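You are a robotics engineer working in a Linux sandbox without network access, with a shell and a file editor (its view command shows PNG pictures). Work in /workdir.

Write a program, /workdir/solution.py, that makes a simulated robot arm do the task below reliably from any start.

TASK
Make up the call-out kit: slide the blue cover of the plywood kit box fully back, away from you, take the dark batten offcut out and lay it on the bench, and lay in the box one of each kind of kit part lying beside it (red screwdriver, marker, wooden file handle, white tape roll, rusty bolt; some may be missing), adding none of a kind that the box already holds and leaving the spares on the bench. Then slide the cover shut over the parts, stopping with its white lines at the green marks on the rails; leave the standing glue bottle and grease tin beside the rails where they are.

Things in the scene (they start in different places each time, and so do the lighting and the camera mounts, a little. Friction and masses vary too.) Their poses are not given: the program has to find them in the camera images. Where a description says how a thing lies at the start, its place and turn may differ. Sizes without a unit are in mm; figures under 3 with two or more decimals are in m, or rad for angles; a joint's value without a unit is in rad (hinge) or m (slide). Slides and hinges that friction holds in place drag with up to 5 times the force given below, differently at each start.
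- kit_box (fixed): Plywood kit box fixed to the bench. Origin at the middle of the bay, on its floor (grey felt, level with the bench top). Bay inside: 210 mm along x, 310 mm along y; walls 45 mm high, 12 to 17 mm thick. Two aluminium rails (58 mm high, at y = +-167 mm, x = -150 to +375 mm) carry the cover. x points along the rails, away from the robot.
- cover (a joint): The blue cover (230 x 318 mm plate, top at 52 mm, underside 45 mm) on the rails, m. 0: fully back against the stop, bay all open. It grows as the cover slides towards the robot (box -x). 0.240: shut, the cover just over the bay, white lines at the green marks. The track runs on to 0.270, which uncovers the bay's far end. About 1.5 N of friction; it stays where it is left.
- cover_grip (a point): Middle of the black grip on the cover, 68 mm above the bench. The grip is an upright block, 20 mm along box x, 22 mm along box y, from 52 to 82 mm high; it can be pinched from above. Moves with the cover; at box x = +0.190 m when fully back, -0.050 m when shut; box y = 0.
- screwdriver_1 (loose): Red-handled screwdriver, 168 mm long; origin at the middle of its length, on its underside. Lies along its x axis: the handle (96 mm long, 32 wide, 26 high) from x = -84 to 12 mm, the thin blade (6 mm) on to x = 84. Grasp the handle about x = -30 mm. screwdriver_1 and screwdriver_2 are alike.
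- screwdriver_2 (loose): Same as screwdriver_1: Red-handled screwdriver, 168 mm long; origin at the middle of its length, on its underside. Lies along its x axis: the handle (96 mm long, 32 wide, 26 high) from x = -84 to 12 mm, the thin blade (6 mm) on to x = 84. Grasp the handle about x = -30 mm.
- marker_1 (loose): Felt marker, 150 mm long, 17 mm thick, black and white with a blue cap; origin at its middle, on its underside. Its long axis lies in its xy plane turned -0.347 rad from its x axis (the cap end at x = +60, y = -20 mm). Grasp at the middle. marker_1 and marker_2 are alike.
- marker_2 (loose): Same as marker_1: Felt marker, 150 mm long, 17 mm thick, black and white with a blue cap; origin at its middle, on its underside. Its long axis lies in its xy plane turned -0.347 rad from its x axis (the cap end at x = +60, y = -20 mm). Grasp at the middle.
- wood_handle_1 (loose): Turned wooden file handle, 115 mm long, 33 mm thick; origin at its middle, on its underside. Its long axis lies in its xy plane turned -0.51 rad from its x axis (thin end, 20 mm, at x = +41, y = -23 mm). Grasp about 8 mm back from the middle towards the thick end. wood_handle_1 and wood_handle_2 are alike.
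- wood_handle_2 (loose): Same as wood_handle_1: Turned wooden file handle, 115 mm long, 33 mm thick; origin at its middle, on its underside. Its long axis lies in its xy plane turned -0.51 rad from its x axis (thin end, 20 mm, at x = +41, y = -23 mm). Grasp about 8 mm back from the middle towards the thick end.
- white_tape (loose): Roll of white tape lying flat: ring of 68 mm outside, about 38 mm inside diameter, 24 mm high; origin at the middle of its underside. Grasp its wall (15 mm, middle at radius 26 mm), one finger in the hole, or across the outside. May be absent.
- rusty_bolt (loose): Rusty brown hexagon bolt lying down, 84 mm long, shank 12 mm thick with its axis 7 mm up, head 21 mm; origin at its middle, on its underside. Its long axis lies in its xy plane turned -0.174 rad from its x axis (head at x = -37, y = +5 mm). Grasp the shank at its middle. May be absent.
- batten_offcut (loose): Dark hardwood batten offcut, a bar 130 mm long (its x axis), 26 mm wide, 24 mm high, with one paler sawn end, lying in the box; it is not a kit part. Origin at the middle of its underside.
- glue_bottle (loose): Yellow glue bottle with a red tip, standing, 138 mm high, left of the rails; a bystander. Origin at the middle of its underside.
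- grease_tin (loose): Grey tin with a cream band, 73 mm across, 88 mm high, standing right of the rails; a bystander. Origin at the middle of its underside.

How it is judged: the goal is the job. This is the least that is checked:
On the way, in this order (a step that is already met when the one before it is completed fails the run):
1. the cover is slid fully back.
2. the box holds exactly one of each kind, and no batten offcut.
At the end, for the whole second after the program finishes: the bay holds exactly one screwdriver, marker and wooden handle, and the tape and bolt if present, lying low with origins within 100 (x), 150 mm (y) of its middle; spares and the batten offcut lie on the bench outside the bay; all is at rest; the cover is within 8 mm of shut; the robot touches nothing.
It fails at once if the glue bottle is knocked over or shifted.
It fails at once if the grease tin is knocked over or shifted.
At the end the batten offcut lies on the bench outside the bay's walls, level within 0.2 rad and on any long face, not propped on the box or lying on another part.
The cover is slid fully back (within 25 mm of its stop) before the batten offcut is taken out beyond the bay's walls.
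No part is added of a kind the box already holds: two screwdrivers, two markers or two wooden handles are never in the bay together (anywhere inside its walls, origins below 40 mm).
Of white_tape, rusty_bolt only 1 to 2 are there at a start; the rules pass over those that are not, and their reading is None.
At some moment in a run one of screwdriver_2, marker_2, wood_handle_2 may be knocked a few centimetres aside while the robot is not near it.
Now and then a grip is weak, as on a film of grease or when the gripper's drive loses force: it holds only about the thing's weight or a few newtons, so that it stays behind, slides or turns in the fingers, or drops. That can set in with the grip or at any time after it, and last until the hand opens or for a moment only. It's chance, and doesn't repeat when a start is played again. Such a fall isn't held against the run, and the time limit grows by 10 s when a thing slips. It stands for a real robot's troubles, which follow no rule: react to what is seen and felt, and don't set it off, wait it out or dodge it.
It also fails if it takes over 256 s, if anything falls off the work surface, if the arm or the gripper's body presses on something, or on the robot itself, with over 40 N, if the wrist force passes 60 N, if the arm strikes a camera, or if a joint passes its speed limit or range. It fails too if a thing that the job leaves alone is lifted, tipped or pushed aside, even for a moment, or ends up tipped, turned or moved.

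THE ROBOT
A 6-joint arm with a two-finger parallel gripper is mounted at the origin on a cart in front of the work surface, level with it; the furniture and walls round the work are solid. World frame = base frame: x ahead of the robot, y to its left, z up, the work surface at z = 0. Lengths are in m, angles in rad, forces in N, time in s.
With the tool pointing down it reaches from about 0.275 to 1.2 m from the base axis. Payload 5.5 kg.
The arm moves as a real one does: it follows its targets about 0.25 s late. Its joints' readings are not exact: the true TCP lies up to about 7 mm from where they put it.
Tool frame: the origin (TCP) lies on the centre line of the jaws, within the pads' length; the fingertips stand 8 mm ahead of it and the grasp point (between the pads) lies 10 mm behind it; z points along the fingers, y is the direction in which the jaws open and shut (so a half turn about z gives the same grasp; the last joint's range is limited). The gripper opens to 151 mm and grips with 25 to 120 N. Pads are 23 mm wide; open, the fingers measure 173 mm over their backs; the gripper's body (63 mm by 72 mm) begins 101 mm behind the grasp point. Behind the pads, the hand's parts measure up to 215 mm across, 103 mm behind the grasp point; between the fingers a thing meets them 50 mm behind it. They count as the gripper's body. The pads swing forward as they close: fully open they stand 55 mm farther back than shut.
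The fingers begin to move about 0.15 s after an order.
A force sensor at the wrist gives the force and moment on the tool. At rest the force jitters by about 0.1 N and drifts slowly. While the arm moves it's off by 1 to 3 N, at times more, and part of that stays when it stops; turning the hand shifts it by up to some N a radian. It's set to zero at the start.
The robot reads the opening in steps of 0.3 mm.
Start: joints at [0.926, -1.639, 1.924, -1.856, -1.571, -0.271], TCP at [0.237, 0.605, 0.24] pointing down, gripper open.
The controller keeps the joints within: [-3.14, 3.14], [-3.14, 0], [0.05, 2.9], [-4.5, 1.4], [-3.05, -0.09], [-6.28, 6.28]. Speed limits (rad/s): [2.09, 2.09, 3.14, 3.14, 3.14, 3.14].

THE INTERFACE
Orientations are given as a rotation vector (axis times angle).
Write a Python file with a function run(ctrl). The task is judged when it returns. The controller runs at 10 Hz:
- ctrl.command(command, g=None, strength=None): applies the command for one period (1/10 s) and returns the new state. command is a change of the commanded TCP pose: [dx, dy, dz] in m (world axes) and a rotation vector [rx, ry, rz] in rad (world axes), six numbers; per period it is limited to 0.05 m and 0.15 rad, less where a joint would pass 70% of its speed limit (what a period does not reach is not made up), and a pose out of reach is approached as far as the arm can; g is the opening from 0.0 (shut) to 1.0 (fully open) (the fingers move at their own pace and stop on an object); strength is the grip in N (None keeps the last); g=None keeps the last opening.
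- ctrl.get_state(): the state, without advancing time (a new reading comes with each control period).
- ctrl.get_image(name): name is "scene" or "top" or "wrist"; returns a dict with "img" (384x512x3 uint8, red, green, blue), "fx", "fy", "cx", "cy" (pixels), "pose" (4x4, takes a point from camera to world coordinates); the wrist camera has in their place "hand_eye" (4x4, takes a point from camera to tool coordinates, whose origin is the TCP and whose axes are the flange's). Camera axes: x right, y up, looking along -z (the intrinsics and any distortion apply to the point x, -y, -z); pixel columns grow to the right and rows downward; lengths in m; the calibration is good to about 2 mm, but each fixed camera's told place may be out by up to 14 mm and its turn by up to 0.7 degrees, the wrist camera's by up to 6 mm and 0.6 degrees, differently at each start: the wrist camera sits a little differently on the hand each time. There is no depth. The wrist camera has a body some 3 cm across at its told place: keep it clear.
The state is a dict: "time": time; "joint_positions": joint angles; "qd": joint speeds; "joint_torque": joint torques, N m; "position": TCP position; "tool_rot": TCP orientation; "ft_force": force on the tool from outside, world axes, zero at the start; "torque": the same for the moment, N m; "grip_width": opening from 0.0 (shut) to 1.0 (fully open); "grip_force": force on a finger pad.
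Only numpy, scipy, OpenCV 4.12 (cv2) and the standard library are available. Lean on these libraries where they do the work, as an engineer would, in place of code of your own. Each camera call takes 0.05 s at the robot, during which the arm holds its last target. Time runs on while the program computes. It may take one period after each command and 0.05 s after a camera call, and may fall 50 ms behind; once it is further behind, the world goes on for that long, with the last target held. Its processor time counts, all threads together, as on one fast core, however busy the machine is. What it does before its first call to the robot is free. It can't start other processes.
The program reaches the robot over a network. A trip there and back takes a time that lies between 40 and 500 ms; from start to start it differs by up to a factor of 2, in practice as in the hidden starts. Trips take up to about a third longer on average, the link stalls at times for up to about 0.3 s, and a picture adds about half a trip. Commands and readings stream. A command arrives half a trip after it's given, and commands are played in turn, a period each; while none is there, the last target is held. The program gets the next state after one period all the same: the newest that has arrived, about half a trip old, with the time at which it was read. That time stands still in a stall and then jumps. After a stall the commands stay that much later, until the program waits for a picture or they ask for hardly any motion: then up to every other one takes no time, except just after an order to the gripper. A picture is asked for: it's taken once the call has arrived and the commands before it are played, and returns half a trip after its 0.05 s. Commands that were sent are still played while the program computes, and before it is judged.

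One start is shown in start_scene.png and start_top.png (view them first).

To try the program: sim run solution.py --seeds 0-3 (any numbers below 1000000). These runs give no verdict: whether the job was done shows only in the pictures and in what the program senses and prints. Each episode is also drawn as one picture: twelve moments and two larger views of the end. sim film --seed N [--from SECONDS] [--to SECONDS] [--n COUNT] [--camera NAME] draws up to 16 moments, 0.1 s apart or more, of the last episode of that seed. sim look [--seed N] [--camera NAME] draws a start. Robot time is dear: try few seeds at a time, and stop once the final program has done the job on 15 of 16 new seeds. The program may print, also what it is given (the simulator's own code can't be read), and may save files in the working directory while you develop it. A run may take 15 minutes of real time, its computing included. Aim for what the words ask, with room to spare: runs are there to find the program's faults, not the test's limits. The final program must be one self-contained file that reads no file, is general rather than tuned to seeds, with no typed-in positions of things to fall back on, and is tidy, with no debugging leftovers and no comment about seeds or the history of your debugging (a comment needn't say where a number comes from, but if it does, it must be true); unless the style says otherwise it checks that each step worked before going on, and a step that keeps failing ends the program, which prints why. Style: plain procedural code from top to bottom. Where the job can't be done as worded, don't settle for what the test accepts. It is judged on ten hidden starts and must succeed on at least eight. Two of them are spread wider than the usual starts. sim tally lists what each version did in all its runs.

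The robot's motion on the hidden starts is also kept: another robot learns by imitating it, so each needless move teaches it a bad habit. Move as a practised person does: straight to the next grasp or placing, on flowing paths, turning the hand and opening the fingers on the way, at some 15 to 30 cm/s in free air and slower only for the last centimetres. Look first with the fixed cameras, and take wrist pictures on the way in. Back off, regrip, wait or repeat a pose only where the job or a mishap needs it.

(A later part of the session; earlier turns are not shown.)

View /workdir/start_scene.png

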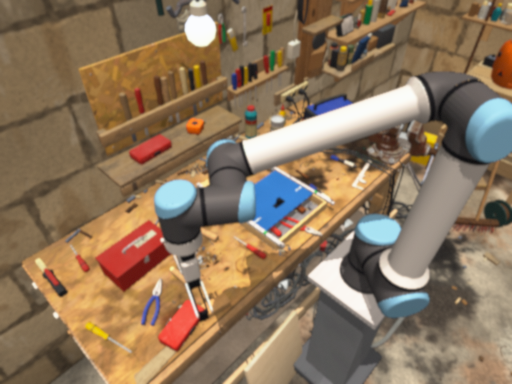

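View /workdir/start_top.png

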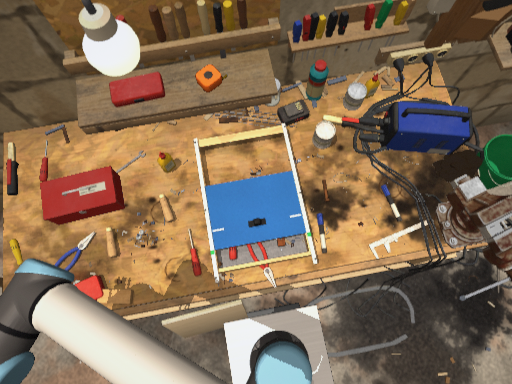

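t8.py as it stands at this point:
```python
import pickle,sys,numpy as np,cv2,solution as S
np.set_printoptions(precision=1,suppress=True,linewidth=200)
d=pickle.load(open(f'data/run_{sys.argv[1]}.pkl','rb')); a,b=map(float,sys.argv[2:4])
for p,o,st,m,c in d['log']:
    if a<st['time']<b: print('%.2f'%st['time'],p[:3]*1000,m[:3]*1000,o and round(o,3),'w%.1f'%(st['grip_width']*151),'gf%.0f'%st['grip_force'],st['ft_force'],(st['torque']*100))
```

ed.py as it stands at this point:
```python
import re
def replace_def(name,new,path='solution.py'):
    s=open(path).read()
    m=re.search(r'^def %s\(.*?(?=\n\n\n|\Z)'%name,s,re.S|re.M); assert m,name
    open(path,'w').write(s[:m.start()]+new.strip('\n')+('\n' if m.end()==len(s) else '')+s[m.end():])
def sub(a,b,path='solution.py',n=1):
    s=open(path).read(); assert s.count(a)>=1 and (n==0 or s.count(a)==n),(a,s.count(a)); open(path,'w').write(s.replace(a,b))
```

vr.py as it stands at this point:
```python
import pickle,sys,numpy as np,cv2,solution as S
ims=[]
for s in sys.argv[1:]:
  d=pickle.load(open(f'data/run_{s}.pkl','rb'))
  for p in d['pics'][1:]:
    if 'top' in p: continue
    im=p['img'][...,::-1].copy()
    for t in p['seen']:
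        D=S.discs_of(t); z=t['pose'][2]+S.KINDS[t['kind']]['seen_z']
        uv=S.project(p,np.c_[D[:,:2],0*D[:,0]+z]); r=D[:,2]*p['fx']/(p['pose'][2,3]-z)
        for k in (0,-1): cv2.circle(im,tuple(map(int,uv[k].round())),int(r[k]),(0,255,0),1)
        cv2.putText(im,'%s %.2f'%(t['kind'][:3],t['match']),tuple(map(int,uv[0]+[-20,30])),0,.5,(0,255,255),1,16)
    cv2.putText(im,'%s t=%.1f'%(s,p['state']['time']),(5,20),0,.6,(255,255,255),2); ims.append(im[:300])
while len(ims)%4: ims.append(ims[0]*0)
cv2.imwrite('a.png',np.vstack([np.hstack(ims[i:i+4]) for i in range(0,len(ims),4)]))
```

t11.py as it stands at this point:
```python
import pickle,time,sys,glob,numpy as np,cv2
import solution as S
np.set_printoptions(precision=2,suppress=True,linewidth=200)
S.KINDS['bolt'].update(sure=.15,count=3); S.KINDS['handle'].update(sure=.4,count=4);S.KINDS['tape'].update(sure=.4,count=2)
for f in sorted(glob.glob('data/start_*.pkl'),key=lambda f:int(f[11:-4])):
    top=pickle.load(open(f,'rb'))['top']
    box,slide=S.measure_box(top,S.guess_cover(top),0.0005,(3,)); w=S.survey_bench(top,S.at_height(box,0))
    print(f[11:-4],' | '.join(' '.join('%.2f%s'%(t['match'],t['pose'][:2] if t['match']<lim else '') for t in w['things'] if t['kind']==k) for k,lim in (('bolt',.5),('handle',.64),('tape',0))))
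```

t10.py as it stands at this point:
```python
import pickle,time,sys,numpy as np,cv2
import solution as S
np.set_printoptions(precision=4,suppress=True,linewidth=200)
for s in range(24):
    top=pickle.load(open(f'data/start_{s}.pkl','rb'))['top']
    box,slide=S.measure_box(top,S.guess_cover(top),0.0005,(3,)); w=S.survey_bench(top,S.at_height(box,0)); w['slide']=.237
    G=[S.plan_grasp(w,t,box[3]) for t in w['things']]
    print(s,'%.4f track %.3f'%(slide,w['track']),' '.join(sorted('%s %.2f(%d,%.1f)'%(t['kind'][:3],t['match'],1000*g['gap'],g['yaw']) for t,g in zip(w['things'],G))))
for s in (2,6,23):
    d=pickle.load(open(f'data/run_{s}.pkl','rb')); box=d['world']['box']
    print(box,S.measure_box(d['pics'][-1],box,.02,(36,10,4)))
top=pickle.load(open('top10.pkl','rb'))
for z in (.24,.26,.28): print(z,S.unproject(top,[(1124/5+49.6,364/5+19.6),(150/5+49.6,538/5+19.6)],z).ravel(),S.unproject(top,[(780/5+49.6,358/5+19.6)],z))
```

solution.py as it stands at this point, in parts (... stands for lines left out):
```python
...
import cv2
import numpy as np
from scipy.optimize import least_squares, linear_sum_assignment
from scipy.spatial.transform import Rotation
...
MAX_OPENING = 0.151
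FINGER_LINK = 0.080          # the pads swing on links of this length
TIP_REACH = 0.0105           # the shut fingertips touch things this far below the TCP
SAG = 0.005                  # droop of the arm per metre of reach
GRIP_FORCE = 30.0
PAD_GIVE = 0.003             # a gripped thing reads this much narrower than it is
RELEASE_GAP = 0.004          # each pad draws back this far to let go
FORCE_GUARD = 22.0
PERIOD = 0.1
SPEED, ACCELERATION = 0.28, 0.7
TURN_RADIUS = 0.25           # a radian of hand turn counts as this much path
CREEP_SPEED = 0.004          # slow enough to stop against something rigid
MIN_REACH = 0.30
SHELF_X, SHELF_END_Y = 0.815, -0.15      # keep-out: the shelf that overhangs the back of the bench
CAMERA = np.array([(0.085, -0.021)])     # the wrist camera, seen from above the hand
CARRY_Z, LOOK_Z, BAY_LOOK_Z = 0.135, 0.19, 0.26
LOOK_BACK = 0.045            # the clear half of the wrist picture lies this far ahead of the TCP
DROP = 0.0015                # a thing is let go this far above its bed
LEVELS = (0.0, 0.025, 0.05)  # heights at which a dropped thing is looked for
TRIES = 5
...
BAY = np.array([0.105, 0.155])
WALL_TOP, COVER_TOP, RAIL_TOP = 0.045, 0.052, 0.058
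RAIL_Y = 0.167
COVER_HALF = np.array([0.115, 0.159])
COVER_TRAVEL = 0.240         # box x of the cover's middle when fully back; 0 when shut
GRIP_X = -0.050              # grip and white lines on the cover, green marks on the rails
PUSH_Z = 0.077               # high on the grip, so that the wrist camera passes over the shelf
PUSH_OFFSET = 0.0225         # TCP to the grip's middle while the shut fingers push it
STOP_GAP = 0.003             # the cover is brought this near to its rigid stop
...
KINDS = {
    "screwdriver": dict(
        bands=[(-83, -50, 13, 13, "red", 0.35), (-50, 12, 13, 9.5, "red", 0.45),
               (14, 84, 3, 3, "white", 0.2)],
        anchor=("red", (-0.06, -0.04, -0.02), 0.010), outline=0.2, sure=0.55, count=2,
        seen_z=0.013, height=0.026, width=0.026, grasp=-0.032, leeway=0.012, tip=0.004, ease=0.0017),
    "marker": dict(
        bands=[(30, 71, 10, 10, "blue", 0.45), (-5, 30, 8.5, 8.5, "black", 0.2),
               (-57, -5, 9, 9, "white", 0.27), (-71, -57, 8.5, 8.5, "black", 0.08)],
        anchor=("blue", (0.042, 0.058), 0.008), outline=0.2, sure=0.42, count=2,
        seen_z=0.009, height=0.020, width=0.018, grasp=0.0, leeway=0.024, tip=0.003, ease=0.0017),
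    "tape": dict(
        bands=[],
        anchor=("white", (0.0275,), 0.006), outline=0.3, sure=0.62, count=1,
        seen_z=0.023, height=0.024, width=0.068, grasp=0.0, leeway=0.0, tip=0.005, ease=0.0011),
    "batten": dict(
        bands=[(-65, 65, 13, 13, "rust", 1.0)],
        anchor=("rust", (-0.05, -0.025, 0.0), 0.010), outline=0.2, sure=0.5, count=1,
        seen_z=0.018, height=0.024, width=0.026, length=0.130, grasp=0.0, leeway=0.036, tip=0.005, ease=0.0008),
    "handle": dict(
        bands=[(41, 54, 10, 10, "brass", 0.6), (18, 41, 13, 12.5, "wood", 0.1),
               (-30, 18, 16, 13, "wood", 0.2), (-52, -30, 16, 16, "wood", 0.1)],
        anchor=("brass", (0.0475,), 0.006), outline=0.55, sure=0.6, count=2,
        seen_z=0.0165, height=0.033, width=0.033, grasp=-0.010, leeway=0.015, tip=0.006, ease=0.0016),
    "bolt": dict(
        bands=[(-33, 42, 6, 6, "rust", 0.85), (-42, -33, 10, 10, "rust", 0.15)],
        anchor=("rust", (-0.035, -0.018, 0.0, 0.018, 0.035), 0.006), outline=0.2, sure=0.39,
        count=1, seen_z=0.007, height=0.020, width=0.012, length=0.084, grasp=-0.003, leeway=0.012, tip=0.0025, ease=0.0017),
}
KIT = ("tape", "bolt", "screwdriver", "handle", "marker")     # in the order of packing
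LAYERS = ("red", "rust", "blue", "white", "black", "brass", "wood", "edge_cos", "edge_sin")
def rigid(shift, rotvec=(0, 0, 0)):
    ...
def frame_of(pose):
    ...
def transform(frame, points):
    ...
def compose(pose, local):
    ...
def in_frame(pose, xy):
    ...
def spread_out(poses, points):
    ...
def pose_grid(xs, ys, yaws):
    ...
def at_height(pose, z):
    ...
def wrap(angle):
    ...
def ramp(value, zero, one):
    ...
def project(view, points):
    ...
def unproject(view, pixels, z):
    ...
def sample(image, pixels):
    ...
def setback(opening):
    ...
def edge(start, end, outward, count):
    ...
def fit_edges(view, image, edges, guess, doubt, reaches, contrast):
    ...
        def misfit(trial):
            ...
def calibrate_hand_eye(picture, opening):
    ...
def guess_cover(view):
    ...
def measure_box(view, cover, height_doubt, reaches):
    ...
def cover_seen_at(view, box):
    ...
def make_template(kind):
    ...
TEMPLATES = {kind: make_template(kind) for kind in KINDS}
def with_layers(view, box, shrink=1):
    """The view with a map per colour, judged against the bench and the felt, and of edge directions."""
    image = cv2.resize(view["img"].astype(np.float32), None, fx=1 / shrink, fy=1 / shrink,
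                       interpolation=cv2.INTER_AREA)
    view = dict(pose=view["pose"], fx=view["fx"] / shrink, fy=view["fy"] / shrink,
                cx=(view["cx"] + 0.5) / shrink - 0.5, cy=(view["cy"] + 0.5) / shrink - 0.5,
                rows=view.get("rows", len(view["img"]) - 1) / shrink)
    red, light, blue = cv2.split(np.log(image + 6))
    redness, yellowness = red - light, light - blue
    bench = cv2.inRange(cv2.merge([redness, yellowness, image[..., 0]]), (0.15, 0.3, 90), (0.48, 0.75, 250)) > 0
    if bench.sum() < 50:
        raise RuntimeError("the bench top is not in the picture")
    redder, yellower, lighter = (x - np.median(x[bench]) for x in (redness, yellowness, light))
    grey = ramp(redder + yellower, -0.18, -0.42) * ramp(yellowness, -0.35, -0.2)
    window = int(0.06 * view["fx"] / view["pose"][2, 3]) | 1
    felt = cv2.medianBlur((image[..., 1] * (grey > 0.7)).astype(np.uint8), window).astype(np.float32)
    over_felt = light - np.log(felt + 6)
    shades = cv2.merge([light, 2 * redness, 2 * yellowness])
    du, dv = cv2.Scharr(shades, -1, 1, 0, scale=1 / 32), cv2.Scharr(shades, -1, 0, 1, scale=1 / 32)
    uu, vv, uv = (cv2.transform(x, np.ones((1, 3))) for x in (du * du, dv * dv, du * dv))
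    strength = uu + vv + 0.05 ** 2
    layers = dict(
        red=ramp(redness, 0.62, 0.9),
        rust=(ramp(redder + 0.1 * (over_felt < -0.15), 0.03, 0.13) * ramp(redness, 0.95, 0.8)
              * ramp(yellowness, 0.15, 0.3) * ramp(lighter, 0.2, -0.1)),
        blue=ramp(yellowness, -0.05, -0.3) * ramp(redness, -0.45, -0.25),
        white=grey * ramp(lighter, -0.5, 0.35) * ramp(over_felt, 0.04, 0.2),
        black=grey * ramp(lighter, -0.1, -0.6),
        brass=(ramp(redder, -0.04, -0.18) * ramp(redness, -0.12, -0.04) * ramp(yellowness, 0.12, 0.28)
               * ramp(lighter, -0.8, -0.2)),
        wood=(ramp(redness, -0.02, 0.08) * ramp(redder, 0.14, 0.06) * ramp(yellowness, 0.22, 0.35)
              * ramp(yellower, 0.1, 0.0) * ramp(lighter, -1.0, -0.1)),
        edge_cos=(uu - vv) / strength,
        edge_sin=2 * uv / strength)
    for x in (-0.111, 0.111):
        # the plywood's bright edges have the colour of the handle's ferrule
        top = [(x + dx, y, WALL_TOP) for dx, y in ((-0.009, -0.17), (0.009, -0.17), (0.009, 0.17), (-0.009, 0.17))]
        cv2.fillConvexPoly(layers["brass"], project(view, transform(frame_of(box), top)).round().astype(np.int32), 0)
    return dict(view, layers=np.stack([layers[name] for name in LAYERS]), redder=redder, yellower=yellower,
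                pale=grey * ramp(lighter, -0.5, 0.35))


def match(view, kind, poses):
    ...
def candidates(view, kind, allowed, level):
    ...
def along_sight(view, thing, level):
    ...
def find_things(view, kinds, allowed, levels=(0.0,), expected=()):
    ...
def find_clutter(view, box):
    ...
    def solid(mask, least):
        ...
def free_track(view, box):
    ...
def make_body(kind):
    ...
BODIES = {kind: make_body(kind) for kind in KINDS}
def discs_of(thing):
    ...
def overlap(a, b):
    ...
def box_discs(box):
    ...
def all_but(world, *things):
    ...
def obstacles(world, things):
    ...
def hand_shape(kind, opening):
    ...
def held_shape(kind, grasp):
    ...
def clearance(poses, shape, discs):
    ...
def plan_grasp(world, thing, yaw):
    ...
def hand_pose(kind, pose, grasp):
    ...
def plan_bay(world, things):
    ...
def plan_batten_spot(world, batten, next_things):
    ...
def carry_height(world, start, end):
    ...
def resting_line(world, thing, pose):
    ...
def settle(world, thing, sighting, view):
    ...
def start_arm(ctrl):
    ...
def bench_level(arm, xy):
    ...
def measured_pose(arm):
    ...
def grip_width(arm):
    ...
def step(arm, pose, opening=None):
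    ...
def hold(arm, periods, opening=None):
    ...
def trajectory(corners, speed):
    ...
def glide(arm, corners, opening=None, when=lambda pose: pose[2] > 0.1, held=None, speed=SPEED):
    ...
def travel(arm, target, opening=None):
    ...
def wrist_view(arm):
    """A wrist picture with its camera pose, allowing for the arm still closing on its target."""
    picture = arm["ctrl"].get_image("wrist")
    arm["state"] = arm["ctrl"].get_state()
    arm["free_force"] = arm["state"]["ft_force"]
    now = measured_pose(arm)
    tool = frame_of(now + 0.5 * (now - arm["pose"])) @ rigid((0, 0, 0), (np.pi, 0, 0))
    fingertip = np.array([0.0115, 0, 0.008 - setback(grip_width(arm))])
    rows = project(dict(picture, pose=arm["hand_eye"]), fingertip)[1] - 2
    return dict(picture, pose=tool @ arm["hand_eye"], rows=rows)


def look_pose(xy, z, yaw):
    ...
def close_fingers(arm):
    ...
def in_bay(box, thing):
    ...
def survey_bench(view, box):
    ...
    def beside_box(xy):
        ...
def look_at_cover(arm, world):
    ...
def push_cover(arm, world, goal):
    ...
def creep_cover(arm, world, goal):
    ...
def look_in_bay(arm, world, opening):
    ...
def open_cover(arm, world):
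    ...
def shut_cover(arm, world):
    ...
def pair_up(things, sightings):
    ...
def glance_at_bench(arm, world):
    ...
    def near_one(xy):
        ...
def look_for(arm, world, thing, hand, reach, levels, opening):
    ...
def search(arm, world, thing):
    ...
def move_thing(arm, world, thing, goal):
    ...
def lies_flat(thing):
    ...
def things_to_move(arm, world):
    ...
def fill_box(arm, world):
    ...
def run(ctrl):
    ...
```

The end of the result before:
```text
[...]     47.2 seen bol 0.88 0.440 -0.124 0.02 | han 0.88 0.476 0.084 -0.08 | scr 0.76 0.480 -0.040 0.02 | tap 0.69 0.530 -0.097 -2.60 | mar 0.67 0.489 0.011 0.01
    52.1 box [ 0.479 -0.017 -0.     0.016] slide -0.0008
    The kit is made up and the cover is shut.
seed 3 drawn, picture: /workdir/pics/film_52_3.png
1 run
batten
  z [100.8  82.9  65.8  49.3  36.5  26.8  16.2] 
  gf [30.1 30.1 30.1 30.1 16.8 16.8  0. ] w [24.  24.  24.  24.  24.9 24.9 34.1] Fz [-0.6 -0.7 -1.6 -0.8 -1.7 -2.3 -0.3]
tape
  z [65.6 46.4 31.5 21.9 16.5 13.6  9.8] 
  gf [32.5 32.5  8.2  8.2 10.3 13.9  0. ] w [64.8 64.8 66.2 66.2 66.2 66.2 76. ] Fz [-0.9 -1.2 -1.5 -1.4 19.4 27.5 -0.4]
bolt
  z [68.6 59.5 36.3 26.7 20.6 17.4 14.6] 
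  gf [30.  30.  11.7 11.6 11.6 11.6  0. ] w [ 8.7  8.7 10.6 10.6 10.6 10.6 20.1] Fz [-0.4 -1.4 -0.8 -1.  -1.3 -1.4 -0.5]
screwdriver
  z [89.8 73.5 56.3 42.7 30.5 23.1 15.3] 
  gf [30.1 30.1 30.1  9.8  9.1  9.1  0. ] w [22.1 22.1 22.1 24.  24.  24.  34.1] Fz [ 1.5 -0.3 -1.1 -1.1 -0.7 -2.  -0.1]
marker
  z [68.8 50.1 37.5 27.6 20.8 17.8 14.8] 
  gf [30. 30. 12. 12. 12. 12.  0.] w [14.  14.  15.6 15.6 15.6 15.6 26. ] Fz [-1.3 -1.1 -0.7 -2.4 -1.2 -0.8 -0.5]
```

```bash
cd /workdir; python3 t8.py 11 24.4 25.4; python3 t8.py 11 28.9 29.9;python3 t8.py 11 33.4 34.3; echo; python3 t8.py 8 25.4 26.4; echo; python3 t8.py 5 8.4 9.9; python3 - <<'E'
import pickle,numpy as np
np.set_printoptions(precision=1,suppress=True,linewidth=200)
for s in (3,5,11,14,4,8,10,20):
    d=pickle.load(open(f'/workdir/data/run_{s}.pkl','rb'))
    print(s,' '.join('%.0f/%.2f'%(1000*np.linalg.norm((p['now']-p['target'])*[1,1,1,.25]),p['state']['time']-d['log'][p['k']-1][2]['time']) for p in d['pics'] if 'now' in p))
    t=np.array([l[2]['time'] for l in d['log']]); print('   stalls',(np.diff(t)<.02).sum(),len(t))
    F=np.array([np.linalg.norm(l[2]['ft_force']) for l in d['log']]); print('   big F',[(round(t[i],1),d['log'][i][4],round(F[i])) for i in np.flatnonzero(F>24)])
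E
```

```text
24.49 [665.1 211.2  13.3] [665.  211.1  15.8] 0.0 w34.1 gf0 [-0.3  0.4  0.5] [-1.8 -1.9 -0.1]
24.57 [665.1 211.2  13.3] [665.1 211.1  14.4] None w34.1 gf0 [-0.4 -0.2  0. ] [-1.1 -1.5 -0.5]
24.68 [665.1 211.2  13.3] [665.1 211.1  13.7] None w23.7 gf0 [-0.7 -0.1  0.3] [-0.5 -1.5 -0.1]
24.78 [665.1 211.2  13.3] [665.3 211.2  13.7] None w8.9 gf30 [0.1 0.5 6.8] [15.8 -5.2  1.3]
24.88 [665.1 211.2  16.8] [665.5 211.2  13.7] None w8.9 gf30 [-1.3  0.1  5.6] [14.5 28.4  2.2]
24.98 [665.1 211.2  27.1] [665.4 211.1  13.9] None w8.9 gf30 [-0.4 -0.2 -0.2] [-1.4 -6.9 -0.6]
25.07 [665.1 211.2  44.3] [664.9 211.1  15.4] None w11.7 gf2 [-0.1 -0.1 -1.3] [-1.3  0.7  0.4]
25.18 [665.1 211.2  68.5] [664.9 211.1  21.6] None w10.1 gf0 [-0.  -1.  -0.5] [-1.9 -0.4  0.1]
25.29 [664.8 210.8  92.3] [665.  211.1  34.2] None w0.0 gf0 [-1.2 -1.2 -1.4] [-1.3 -1.4  0.5]
25.38 [664.8 210.8  95.5] [665.3 211.1  49.8] None w0.0 gf0 [-1.8 -1.  -1.5] [-0.2 -2.1 -0.4]
28.99 [664.5 208.6  13.3] [664.5 208.6  14. ] None w32.4 gf0 [-0.1 -0.3  0.4] [-1.3 -2.7 -0.9]
29.09 [664.5 208.6  13.3] [664.5 208.6  13.5] None w17.0 gf0 [-0.4 -0.2  0.6] [-1.6 -2.2 -0.9]
29.19 [664.5 208.6  13.3] [664.9 208.6  13.7] None w8.9 gf30 [-0.9  0.2  5.4] [13.4 15.2  1. ]
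29.29 [664.5 208.6  16.8] [664.9 208.7  13.7] None w8.9 gf30 [-1.4  0.3  6.3] [12.8 30.5  2.2]
29.39 [664.5 208.6  27. ] [664.9 208.6  13.6] None w11.2 gf9 [-0.5 -0.3  0. ] [-2.4 -3.9  0. ]
29.49 [664.5 208.6  44.2] [664.4 208.6  14. ] None w11.7 gf2 [-0.5 -0.1  0.2] [ 1.4 -4.   0.2]
29.59 [664.5 208.6  68.2] [664.3 208.6  17.1] None w11.7 gf1 [ 0.1 -0.  -0.9] [ 1.1 -3.1 -0.2]
29.69 [664.2 208.2  92.1] [664.3 208.6  24.7] None w4.5 gf0 [-0.4 -0.2 -1.7] [-1. -1.  0.]
29.79 [660.1 203.3 109.8] [664.5 208.6  37.9] None w0.0 gf0 [ 1.1  0.6 -0.1] [-1.5 -0.5  0.6]
29.88 [659.5 203.4 112.1] [664.8 208.5  54.4] 0.034 w0.0 gf0 [0.7 0.7 0.8] [ 1.6 -3.4 -0.3]
33.47 [663.8 206.6  13.3] [663.7 206.5  13.7] None w22.3 gf0 [-0.1 -0.1 -0.1] [-1.6 -1.3  0.1]
33.57 [663.8 206.6  13.3] [664.  206.6  13.7] None w8.9 gf30 [-0.2  0.1  6.6] [16.3  3.2  2. ]
33.66 [663.8 206.6  16.8] [664.2 206.6  13.8] None w8.9 gf30 [-0.5  0.2  5.7] [17.7 24.5  1.4]
33.77 [663.8 206.6  27. ] [664.1 206.6  13.9] None w8.7 gf30 [-0.  -0.1  0.2] [ -1.8 -10.9  -0.4]
33.87 [663.8 206.6  44.1] [663.6 206.5  15.7] None w8.7 gf30 [ 0.1 -0.4 -0.9] [-0.7 -0.6 -0.1]
33.97 [663.8 206.6  68. ] [663.5 206.5  21.6] None w8.7 gf30 [-0.   0.5 -1.4] [-0.6 -2.1  0.1]
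34.07 [663.5 206.2  91.8] [663.6 206.5  32.8] None w8.7 gf30 [-0.5 -0.7 -2.6] [-1.3 -0.6  0.3]
34.17 [659.5 201.3 109.6] [663.9 206.5  49.5] None w8.7 gf30 [-0.6  0.2 -2.5] [-0.7 -2.4 -0.1]
34.27 [650.3 190.2 122.9] [663.9 205.9  69.2] None w8.7 gf30 [-0.4 -0.7 -0.7] [ 5.5 -8.  -0.6]

25.43 [453.8 280.7  13.3] [453.7 280.7  15.8] 0.0 w34.1 gf0 [ 0.1  0.4 -0.6] [-0.4 -1.  -0.4]
25.54 [453.8 280.7  13.3] [453.7 280.7  14.2] None w34.1 gf0 [-0.1  0.8 -0.4] [-0.8 -1.  -1. ]
25.64 [453.8 280.7  13.3] [453.7 280.7  13.6] None w19.6 gf0 [-0.1  0.7 -0.1] [-0.8 -0.8  0.2]
25.73 [453.8 280.7  13.3] [454.1 280.8  13.7] None w8.9 gf30 [-0.6  0.6  6.9] [ 7.5 16.9  0.5]
25.83 [453.8 280.7  16.6] [454.3 280.9  13.7] None w8.9 gf30 [-1.2  0.5  7. ] [-2.3 37.5 -0.3]
25.93 [453.8 280.7  26.4] [454.1 280.8  14. ] None w8.9 gf30 [-0.3  0.7 -0. ] [ 0.6 -4.8 -0.5]
26.03 [453.8 280.7  42.8] [453.6 280.7  15.9] None w8.7 gf30 [ 0.6  0.6 -1.1] [-1.4 -0.6 -0.3]
26.06 [453.8 280.7  65.7] [453.6 280.7  17. ] None w8.7 gf30 [ 0.2  0.7 -0.9] [-0.9 -0.9  0.1]
26.24 [453.8 280.5  89.5] [453.7 280.7  34.3] None w10.9 gf0 [-0.6  0.9 -2. ] [-1.9  1.4 -0.9]
26.33 [453.7 274.1 107.5] [454.3 280.8  47. ] None w0.0 gf0 [ 0.4  1.5 -0.2] [-0.3 -4.7 -1.3]

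8.50 [555.2   1.8 222.1] [640.8   5.8 168.4] None w48.1 gf0 [ 1.   0.2 -0. ] [ -2.7 -20.6  -1.2]
8.59 [531.6   0.6 234.5] [625.2   4.8 180.8] None w48.1 gf0 [ 2.1  1.9 -0.2] [ -1.8 -17.1  -2.1]
8.70 [512.3  -0.4 244.6] [603.3   3.5 195.5] None w48.1 gf0 [ 3.2 -1.7 -0.6] [ -3.2 -10.1  -1.1]
8.79 [498.8  -1.1 251.7] [583.1   2.4 207.6] None w48.1 gf0 [2.9 0.1 0.6] [-2.3 -5.1 -0. ]
8.89 [490.4  -1.5 256.1] [560.4   1.1 220.4] None w48.1 gf0 [0.6 0.1 1. ] [-4.8 -0.8 -0.8]
8.99 [485.2  -1.8 258.9] [539.1   0.  231.9] None w48.1 gf0 [-0.9 -1.   0.8] [-3.6  7.1 -1.7]
9.09 [483.   -1.9 260. ] [521.   -0.7 241.4] None w48.1 gf0 [-1.3 -0.4  1.4] [-2.9  8.4 -1.9]
9.62 [486.   -1.7 258.3] [484.5  -1.9 259.4] 0.0 w48.1 gf0 [ 0.5 -0.5  0.5] [-3.5 -1.4 -1.1]
9.72 [494.7  -1.2 253.1] [484.   -1.9 259.6] None w48.1 gf0 [ 0.7 -0.1  0.2] [-2.4  0.3 -2.2]
9.82 [509.2  -0.2 244.5] [485.6  -1.8 258.6] None w36.3 gf0 [-0.3 -0.2  0.4] [-1.5  6.  -2.1]
3 3/0.13 11/0.14 10/0.17 11/0.12 11/0.13 10/0.15 11/0.12 10/0.12 12/0.17
   stalls 5 486
   big F [(np.float64(23.6), 'tape', 28)]
5 3/0.17 5/0.37 10/0.17 9/0.19 10/0.27 10/0.28 10/0.17 10/0.21 12/0.22
   stalls 7 526
   big F [(np.float64(20.6), 'batten', 44), (np.float64(20.7), 'batten', 46), (np.float64(25.0), None, 24)]
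11 2/0.26 11/0.15 8/0.30 11/0.19 10/0.14 10/0.21 11/0.18 11/0.20 10/0.27 11/0.14
   stalls 8 550
   big F [(np.float64(13.3), 'batten', 43), (np.float64(13.4), 'batten', 46)]
14 3/0.12 11/0.15 11/0.12 10/0.14 11/0.30 11/0.16 10/0.13 11/0.12
   stalls 7 454
   big F [(np.float64(13.5), 'batten', 41), (np.float64(13.6), 'batten', 47), (np.float64(17.6), None, 26)]
4 3/0.13 11/0.20 12/0.11 11/0.12 11/0.26 10/0.19 12/0.12
   stalls 4 435
   big F []
8 6/0.17 11/0.15 11/0.13 10/0.13 11/0.20 10/0.14 10/0.25 10/0.13 10/0.22
   stalls 11 506
   big F [(np.float64(10.6), None, 31)]
10 5/0.17 9/0.25 10/0.15 11/0.22 11/0.26 11/0.15 11/0.15
   stalls 7 426
   big F []
20 6/0.18 11/0.19 12/0.14 10/0.16 8/0.30 11/0.12 11/0.21
   stalls 9 390
   big F []
```

```bash
cd /workdir; python3 - <<'E'
from ed import *
sub('''    picture = arm["ctrl"].get_image("wrist")
    arm["state"] = arm["ctrl"].get_state()
''','''    for _ in range(2):
        asked = arm["ctrl"].get_state()["time"]
        picture = arm["ctrl"].get_image("wrist")
        arm["state"] = arm["ctrl"].get_state()
        if 0.05 < arm["state"]["time"] - asked < 0.24:      # after a stall the reading may not fit the picture
            break
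''')
sub('ease=0.0008','ease=0.0012')
E
python3 vr.py 5 14 3
```

View /workdir/a.png

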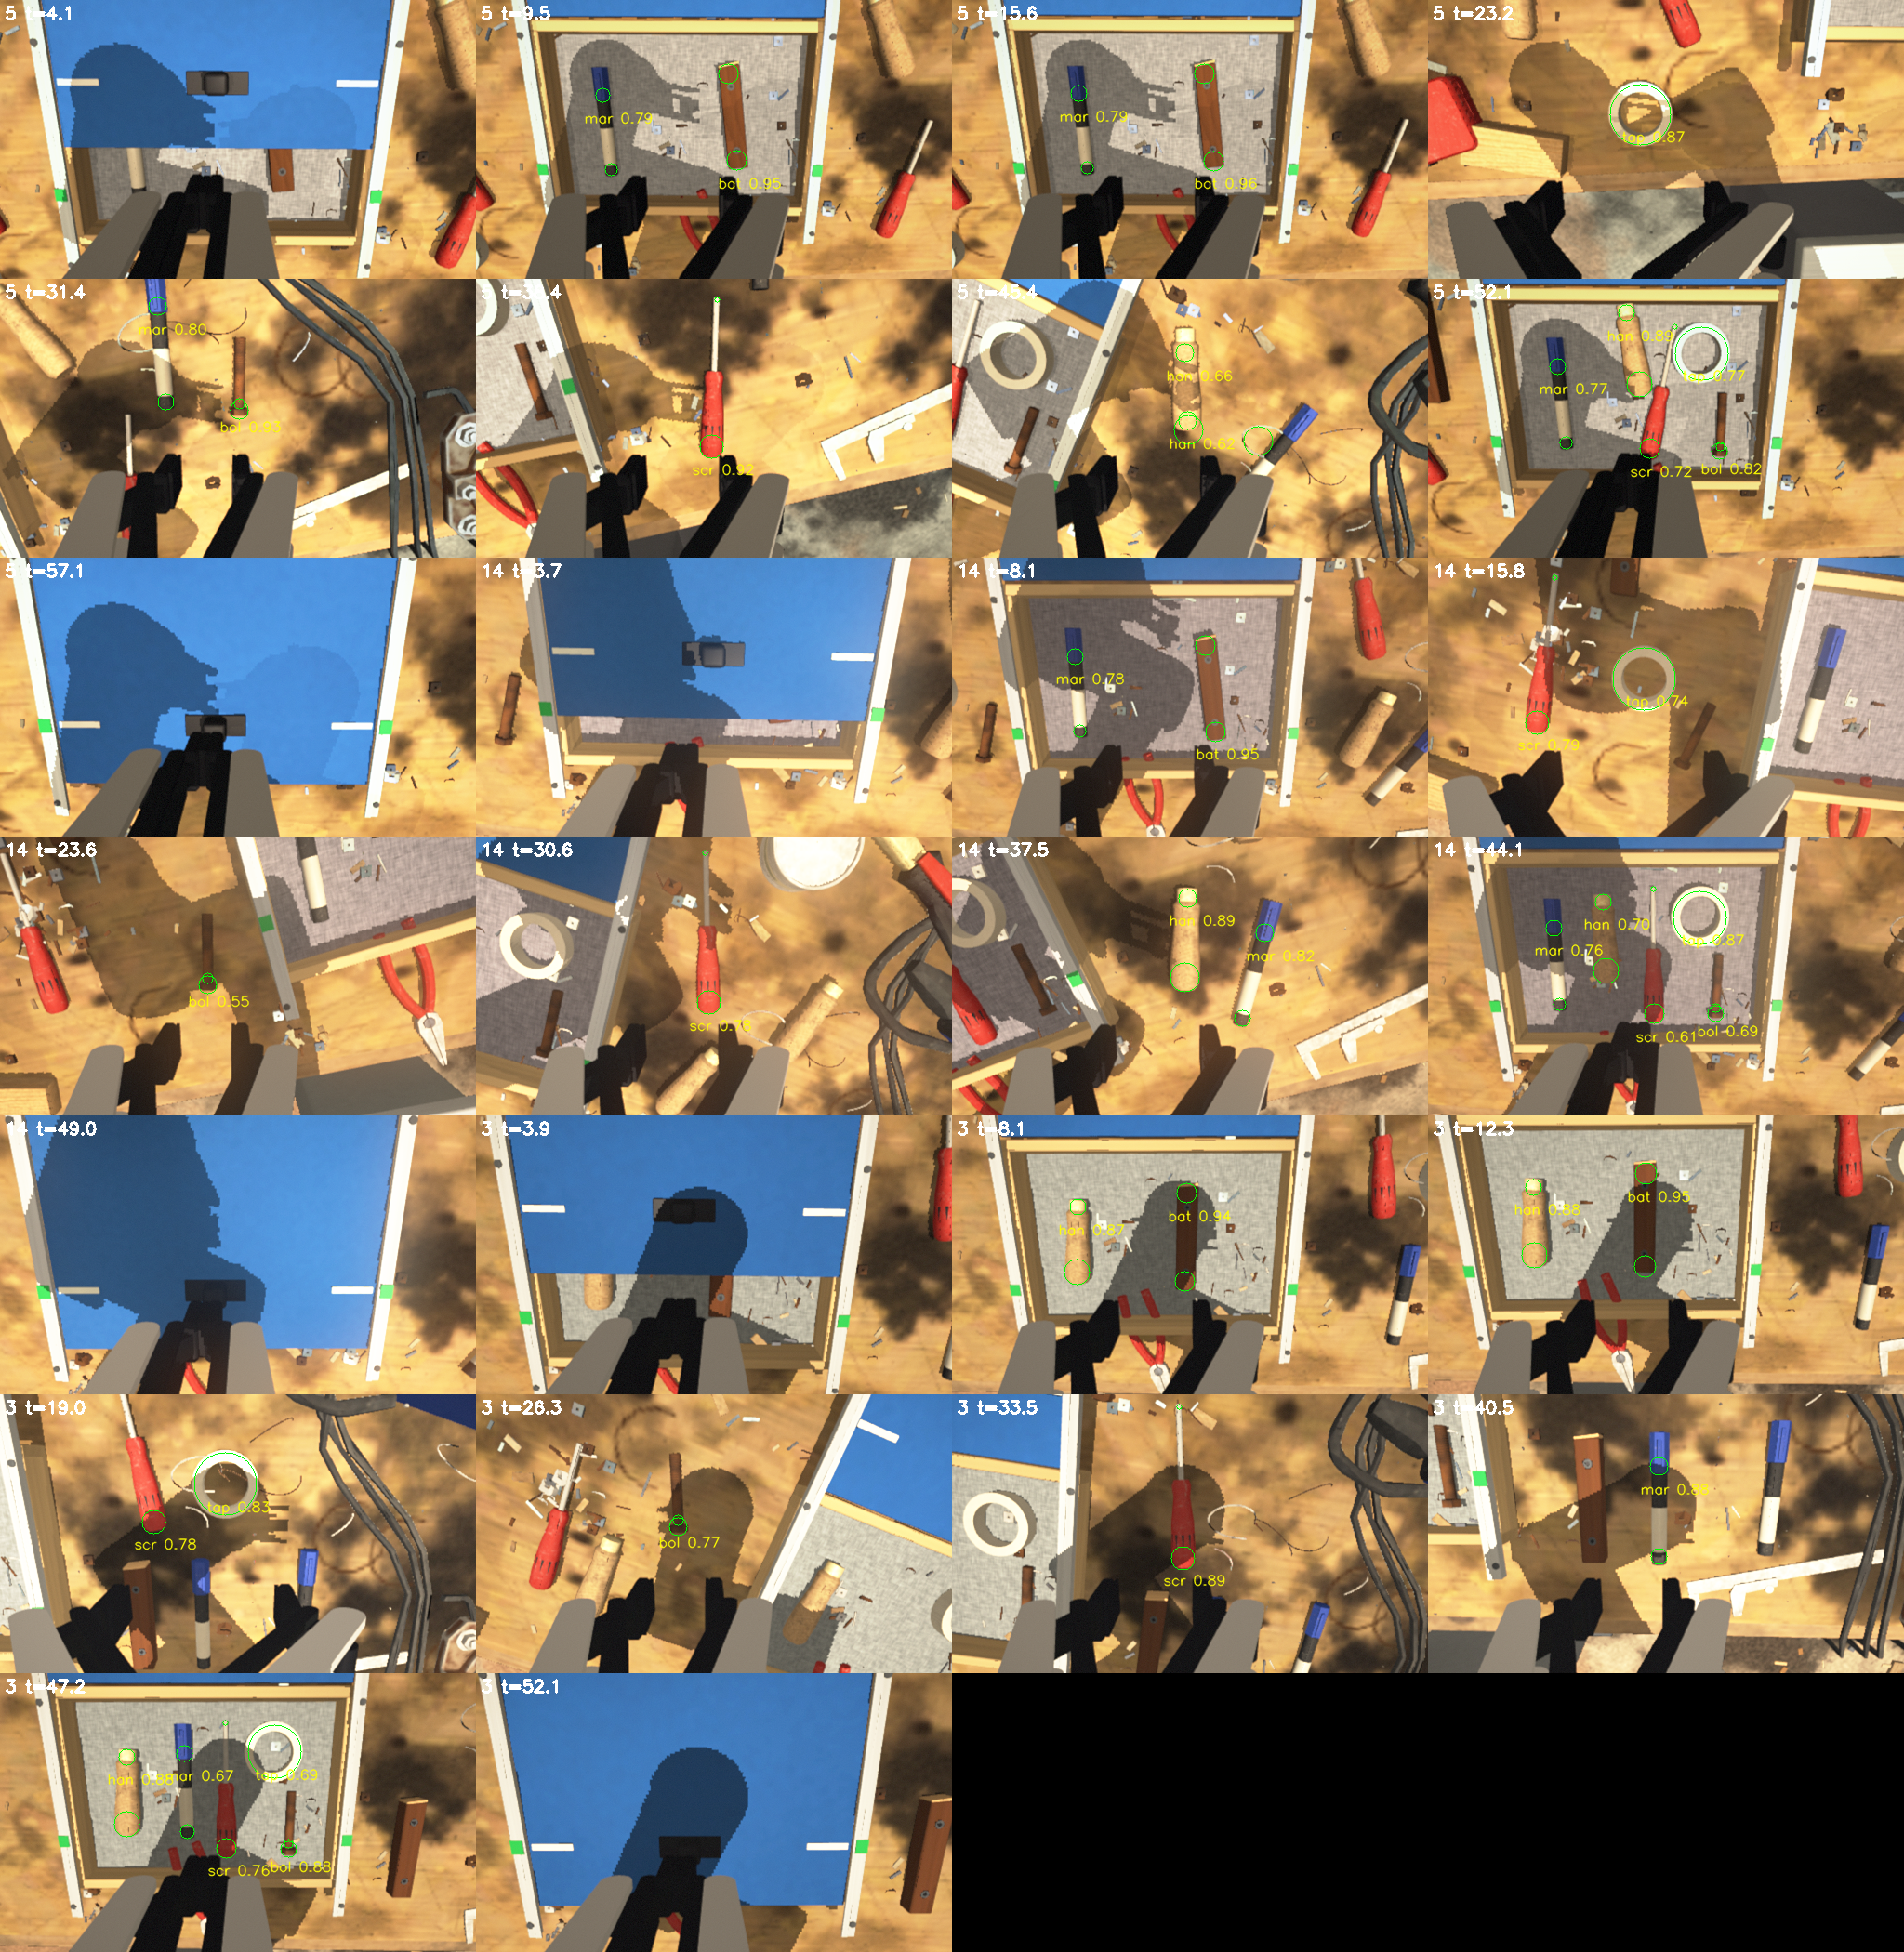

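```bash
cd /workdir; cat > t13.py <<'E'
import pickle,sys,glob,numpy as np,cv2,solution as S,collections
sc=collections.defaultdict(list); gal=[]; false=collections.defaultdict(list)
for v in S.KINDS.values(): v['sure']=.35; v['count']=3
for f in sorted(glob.glob('data/run_[0-9]*.pkl')):
  d=pickle.load(open(f,'rb'))
  if 'world' not in d: continue
  box=d['world']['box']
  for p in d['pics']:
    if 'now' not in p or not p['seen']: continue
    v=S.with_layers(p,box,2); ref=[t for t in p['seen'] if t['pose'][2]==0 and not(t['kind']=='handle' and t['match']<.65)]
    if not ref: continue
    inbay=p['pose'][2,3]>.45 and np.abs(S.in_frame(box,p['target'])-(-.025,-.02)).max()<.005
    allowed=(lambda xy:np.all(np.abs(S.in_frame(box,xy))<S.BAY-.005,1)) if inbay else (lambda xy:np.linalg.norm(xy-ref[0]['pose'][:2],axis=1)<.13)
    new=S.find_things(v,S.KINDS if inbay else {t['kind'] for t in ref},allowed); used=[]
    for t in ref:
        c=[n for n in new if n['kind']==t['kind'] and np.linalg.norm(n['pose'][:2]-t['pose'][:2])<.03]
        if not allowed(t['pose'][None,:2])[0]: continue
        sc[t['kind']].append((round(float(c[0]['match']),2) if c else 0,f[9:-4],round(p['state']['time']))); used+=c[:1]
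        if c and t['kind']=='handle':
            X,Y=np.meshgrid(np.arange(.075,-.075,-.0007),np.arange(.03,-.03,-.0007),indexing='ij')
            o=cv2.remap(p['img'],S.project(p,S.transform(S.frame_of(c[0]['pose']),np.stack([X,Y,0*X+.0165],-1))).astype('f4'),None,1)[...,::-1].copy()
            for x in (.054,.041,-.054): o[int((.075-x)/.0007),::3]=(255,0,0)
            o[::4,43]=(255,0,0); cv2.putText(o,'%.2f'%c[0]['match'],(2,12),0,.45,(0,0,0),1,16); gal.append(o)
    for n in new:
        if not any(n is u for u in used): false[n['kind']].append((round(float(n['match']),2),f[9:-4],round(p['state']['time']),'bay' if inbay else ''))
for k in sc: print(k,len(sc[k]),'low',sorted(sc[k])[:5],'\n   other',sorted(false[k])[::-1][:5])
while len(gal)%22: gal.append(gal[0]*0)
cv2.imwrite('a.png',np.vstack([np.hstack(gal[i:i+22]) for i in range(0,len(gal),22)]))
E
python3 t13.py; python3 - <<'E'
from ed import *
sub('''    red, light, blue = cv2.split(np.log(image + 6))
''','''    veil = 0.8 * np.percentile(image[::2, ::2], 1)      # glare lifts the blacks and pales every colour
    red, light, blue = cv2.split(np.log(np.maximum(image - veil, 0) + 14))
''')
sub('np.log(felt + 6)','np.log(np.maximum(felt - veil, 0) + 14)')
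sub('red=ramp(redness, 0.62, 0.9),','red=ramp(redness, 0.45, 0.7) * ramp(redness - yellowness, 0.3, 0.55),')
sub('* ramp(redness, 0.95, 0.8)\n','* ramp(redness - yellowness, 0.5, 0.3)\n')
sub('''        brass=(ramp(redder, -0.04, -0.18) * ramp(redness, -0.12, -0.04) * ramp(yellowness, 0.12, 0.28)
               * ramp(lighter, -0.8, -0.2)),''','''        brass=np.where(image[..., 0] > 252,      # overexposed wood loses its redness too
                       ramp(image[..., 1], 232, 250) * ramp(yellowness, 0.05, 0.15),
                       ramp(redder, -0.04, -0.18) * ramp(redness, -0.12, -0.04) * ramp(yellowness, 0.12, 0.28)
                       * ramp(lighter, -0.8, -0.2)),''')
E
echo NEW; python3 t13.py; python3 t11.py | cut -c1-110; python3 t10.py 2>&1| head -24 | cut -c1-160
```

View /workdir/a.png

```text
batten 14 low [(0.94, '3', 8), (0.95, '1', 7), (0.95, '14', 8), (0.95, '20', 8), (0.95, '23', 8)] 
   other []
screwdriver 28 low [(0.61, '14', 44), (0.72, '5', 52), (0.76, '3', 47), (0.78, '14', 31), (0.78, '3', 19)] 
   other []
tape 19 low [(0.69, '3', 47), (0.71, '8', 49), (0.74, '14', 16), (0.77, '5', 52), (0.79, '6', 48)] 
   other [(0.87, '1', 47, 'bay')]
bolt 23 low [(0.55, '14', 24), (0.69, '14', 44), (0.77, '3', 26), (0.8, '1', 22), (0.8, '1', 56)] 
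   other [(0.74, '1', 47, 'bay')]
marker 34 low [(0.67, '3', 47), (0.76, '14', 44), (0.77, '5', 52), (0.78, '14', 8), (0.79, '1', 51)] 
   other []
handle 32 low [(0.66, '5', 45), (0.7, '14', 44), (0.71, '6', 41), (0.74, '10', 13), (0.74, '10', 41)] 
   other [(0.62, '5', 45, ''), (0.47, '23', 8, 'bay'), (0.45, '23', 31, ''), (0.45, '23', 31, ''), (0.43, '14', 38, '')]
NEW
batten 14 low [(0.94, '3', 8), (0.95, '1', 7), (0.95, '23', 8), (0.95, '3', 12), (0.95, '5', 9)] 
   other []
screwdriver 28 low [(0, '14', 44), (0.75, '5', 52), (0.79, '3', 47), (0.82, '8', 49), (0.83, '14', 16)] 
   other [(0.58, '14', 44, 'bay')]
tape 19 low [(0.69, '3', 47), (0.71, '8', 49), (0.77, '5', 52), (0.79, '14', 16), (0.79, '6', 48)] 
   other [(0.87, '1', 47, 'bay')]
bolt 23 low [(0.71, '14', 24), (0.74, '14', 44), (0.81, '5', 52), (0.82, '1', 22), (0.82, '1', 56)] 
   other [(0.77, '1', 47, 'bay')]
marker 34 low [(0.66, '3', 47), (0.75, '14', 44), (0.77, '14', 8), (0.78, '5', 52), (0.79, '1', 40)] 
   other []
handle 32 low [(0.7, '14', 44), (0.73, '5', 45), (0.74, '10', 13), (0.74, '11', 40), (0.75, '10', 41)] 
   other [(0.47, '23', 8, 'bay'), (0.46, '5', 45, ''), (0.46, '23', 31, ''), (0.46, '10', 35, ''), (0.43, '6', 41, '')]
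0 0.84 0.29[0.5  0.39] 0.23[ 0.66 -0.36] | 0.87 0.76 0.41[ 0.48 -0.19] 0.40[0.68 0.29] | 0.51
1 0.77 0.25[0.39 0.62] 0.24[0.56 0.37] | 0.77 0.76 0.46[0.71 0.35] 0.44[0.48 0.62] | 0.85 0.49
2 0.80 0.30[0.47 0.39] 0.27[ 0.37 -0.37] | 0.75 0.72 0.42[ 0.57 -0.52] | 0.54 0.42
3 0.77 0.20[0.43 0.39] | 0.74 0.43[0.75 0.3 ] 0.43[0.45 0.34] 0.41[0.72 0.3 ] | 0.87 0.55
4 0.20[ 0.37 -0.28] 0.17[0.57 0.35] | 0.73 0.66 0.40[0.61 0.31] | 0.95
5 0.81 0.23[ 0.38 -0.29] 0.18[0.58 0.35] | 0.82 0.74 0.44[0.62 0.31] 0.42[0.75 0.27] | 0.93
6 0.65 | 0.79 0.69 0.52[ 0.62 -0.3 ] 0.45[0.68 0.36] | 0.87 0.53
7 0.81 0.26[ 0.4  -0.38] 0.25[0.35 0.31] | 0.84 0.77 0.49[0.76 0.35] 0.40[0.48 0.48] | 0.52 0.48
8 0.85 | 0.76 0.45[0.5  0.59] 0.43[ 0.39 -0.41] 0.41[0.62 0.31] | 0.88
9 0.85 0.31[ 0.4  -0.37] 0.22[0.6  0.35] | 0.77 0.74 | 0.88 0.53
10 0.80 0.23[0.58 0.35] 0.18[ 0.48 -0.47] | 0.68 0.46[ 0.3  -0.59] 0.43[0.5 0.6] 0.41[ 0.54 -0.53] | 0.51 0.49
11 0.80 0.23[ 0.35 -0.6 ] 0.21[ 0.65 -0.35] | 0.77 0.69 0.44[0.74 0.36] | 0.91 0.48
12 0.85 0.26[0.44 0.37] | 0.82 0.72 0.43[0.7  0.31] 0.41[0.48 0.48] | 0.50
13 0.23[ 0.4  -0.49] 0.18[ 0.5  -0.48] 0.18[0.36 0.5 ] | 0.80 0.75 | 0.87 0.50
14 0.83 0.29[0.45 0.4 ] 0.26[0.58 0.36] | 0.82 0.77 | 0.92
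15 0.80 0.28[0.46 0.4 ] | 0.82 0.77 0.43[0.75 0.24] | 0.89 0.52
16 0.23[0.58 0.35] 0.21[0.58 0.32] 0.16[0.51 0.33] | 0.73 0.42[ 0.65 -0.35] 0.40[0.47 0.46] | 0.91
17 0.82 | 0.82 0.46[0.48 0.6 ] 0.44[0.73 0.27] 0.40[0.46 0.48] | 0.51
18 0.83 0.23[0.5  0.36] 0.22[0.37 0.33] | 0.71 0.69 0.50[0.63 0.2 ] 0.48[ 0.3  -0.58] | 0.88
19 0.82 0.24[ 0.72 -0.18] 0.21[ 0.42 -0.32] | 0.74 0.72 0.42[0.48 0.49] | 0.52 0.51
20 0.32[0.43 0.4 ] 0.27[0.34 0.26] 0.26[0.43 0.36] | 0.78 0.44[ 0.51 -0.21] 0.42[0.73 0.26] | 0.91
21 0.73 0.38[ 0.4  -0.36] | 0.82 0.43[0.49 0.49] 0.43[0.61 0.3 ] 0.42[0.72 0.37] | 0.87 0.53
22 0.81 | 0.77 0.75 | 0.94 0.53
23 0.79 0.26[ 0.4  -0.37] 0.23[0.36 0.48] | 0.83 0.76 0.44[ 0.3 -0.6] 0.41[0.5  0.59] | 0.93
0 0.0375 track 0.225 bol 0.84(66,-0.1) han 0.76(70,0.5) han 0.87(48,0.1) mar 0.81(22,0.1) mar 0.86(70,-0.0) scr 0.91(57,-0.3)
1 0.0879 track 0.885 bol 0.77(70,-0.1) han 0.76(48,-0.4) han 0.77(36,0.4) mar 0.81(39,0.4) mar 0.85(51,-0.5) scr 0.88(41,-0.4) tap 0.85(34,0.1)
2 0.0597 track 0.885 bol 0.80(56,-0.3) han 0.72(21,-0.3) han 0.75(37,-0.1) mar 0.89(23,0.3) scr 0.84(70,-0.3) scr 0.89(44,-0.0)
3 0.1098 track 0.885 bol 0.77(52,0.4) han 0.74(9,-0.0) mar 0.86(70,0.0) mar 0.87(70,0.0) scr 0.86(10,0.0) scr 0.90(17,0.2) tap 0.87(14,0.0)
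4 0.0583 track 0.217 han 0.66(67,0.5) han 0.73(8,-0.1) mar 0.85(51,-0.2) scr 0.89(22,-0.0) scr 0.90(22,-0.1) tap 0.95(19,-0.8)
5 0.1123 track 0.233 bol 0.81(45,-0.2) han 0.74(60,-0.1) han 0.82(25,0.4) mar 0.84(45,-0.2) scr 0.88(68,-0.3) scr 0.89(58,0.4) tap 0.93(51,-0.1)
6 0.0209 track 0.885 bol 0.65(4,1.3) han 0.69(70,0.1) han 0.79(35,-0.3) mar 0.85(9,0.0) scr 0.88(51,-0.1) scr 0.89(32,-0.3) tap 0.87(19,-0.8)
7 0.0895 track 0.885 bol 0.81(27,-0.2) han 0.77(45,0.4) han 0.84(23,-0.1) mar 0.87(70,-0.0) scr 0.88(70,-0.1) scr 0.91(53,-0.5)
8 0.0320 track 0.885 bol 0.85(36,0.1) han 0.76(59,0.3) mar 0.84(55,0.2) mar 0.86(53,0.2) scr 0.88(7,-0.2) scr 0.90(60,-0.1) tap 0.88(70,0.1)
9 0.0476 track 0.885 bol 0.85(22,0.4) han 0.74(23,-0.1) han 0.77(33,-0.4) mar 0.80(41,-0.1) mar 0.86(61,0.4) scr 0.92(70,0.3) tap 0.88(54,0.1)
10 0.0674 track 0.205 bol 0.80(9,-0.2) han 0.68(15,0.2) mar 0.85(70,-0.4) mar 0.87(19,0.1) scr 0.86(70,-0.2) scr 0.89(42,0.2)
11 0.1044 track 0.885 bol 0.80(12,-0.6) han 0.69(44,-0.4) han 0.77(19,-0.1) mar 0.83(70,-0.0) mar 0.89(70,-0.2) scr 0.89(66,-0.6) tap 0.91(57,-0.1)
12 0.0853 track 0.885 bol 0.85(19,0.5) han 0.72(27,-0.2) han 0.82(27,-0.5) mar 0.86(63,0.3) scr 0.87(8,-0.1) scr 0.90(9,0.1)
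13 0.1125 track 0.885 han 0.75(51,0.1) han 0.80(70,-0.0) mar 0.86(15,0.4) mar 0.87(30,-0.0) scr 0.89(70,0.2) tap 0.87(16,-0.1)
14 0.0550 track 0.885 bol 0.83(17,-0.2) han 0.77(61,-0.2) han 0.82(30,-0.3) mar 0.86(29,-0.5) scr 0.87(45,-0.0) scr 0.90(34,0.4) tap 0.92(17,0.1)
15 0.0617 track 0.885 bol 0.80(49,-0.4) han 0.77(39,0.3) han 0.82(10,0.2) mar 0.82(15,0.2) scr 0.86(62,-0.2) scr 0.90(16,0.4) tap 0.89(20,-0.1)
16 0.0571 track 0.885 han 0.73(28,-0.2) mar 0.86(21,-0.2) mar 0.86(70,0.0) scr 0.89(30,-0.3) scr 0.90(60,0.1) tap 0.91(37,-0.0)
17 0.0978 track 0.885 bol 0.82(45,-0.5) han 0.82(11,0.5) mar 0.81(35,0.3) mar 0.87(6,0.1) scr 0.82(70,-0.1) scr 0.87(64,-0.4)
18 0.0217 track 0.885 bol 0.83(19,-0.1) han 0.69(43,0.2) han 0.71(20,-0.2) mar 0.77(70,-0.1) scr 0.87(9,-0.4) scr 0.88(68,-0.2) tap 0.88(24,-0.1)
19 0.0870 track 0.885 bol 0.82(26,-0.1) han 0.72(24,0.0) han 0.74(58,-0.0) mar 0.78(57,-0.2) scr 0.86(32,-0.1) scr 0.90(70,-0.3)
20 0.0787 track 0.885 han 0.78(35,-0.5) mar 0.64(67,-0.2) mar 0.70(70,-0.1) scr 0.86(70,-0.0) scr 0.91(31,0.1) tap 0.91(15,0.0)
21 0.0564 track 0.885 bol 0.73(37,-0.0) han 0.82(35,-0.4) mar 0.86(29,-0.2) mar 0.86(37,0.2) scr 0.88(58,0.2) scr 0.90(63,-0.1) tap 0.87(22,-0.1)
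22 0.0735 track 0.885 bol 0.81(36,-0.6) han 0.75(70,0.1) han 0.77(22,-0.1) mar 0.83(23,-0.2) scr 0.87(17,-0.2) scr 0.87(49,-0.5) tap 0.94(13,0.0)
23 0.0538 track 0.885 bol 0.79(20,-1.7) han 0.76(70,0.0) han 0.83(24,0.1) mar 0.83(9,-0.1) mar 0.86(62,-0.4) scr 0.89(50,-0.0) tap 0.93(66,-0.1)
```

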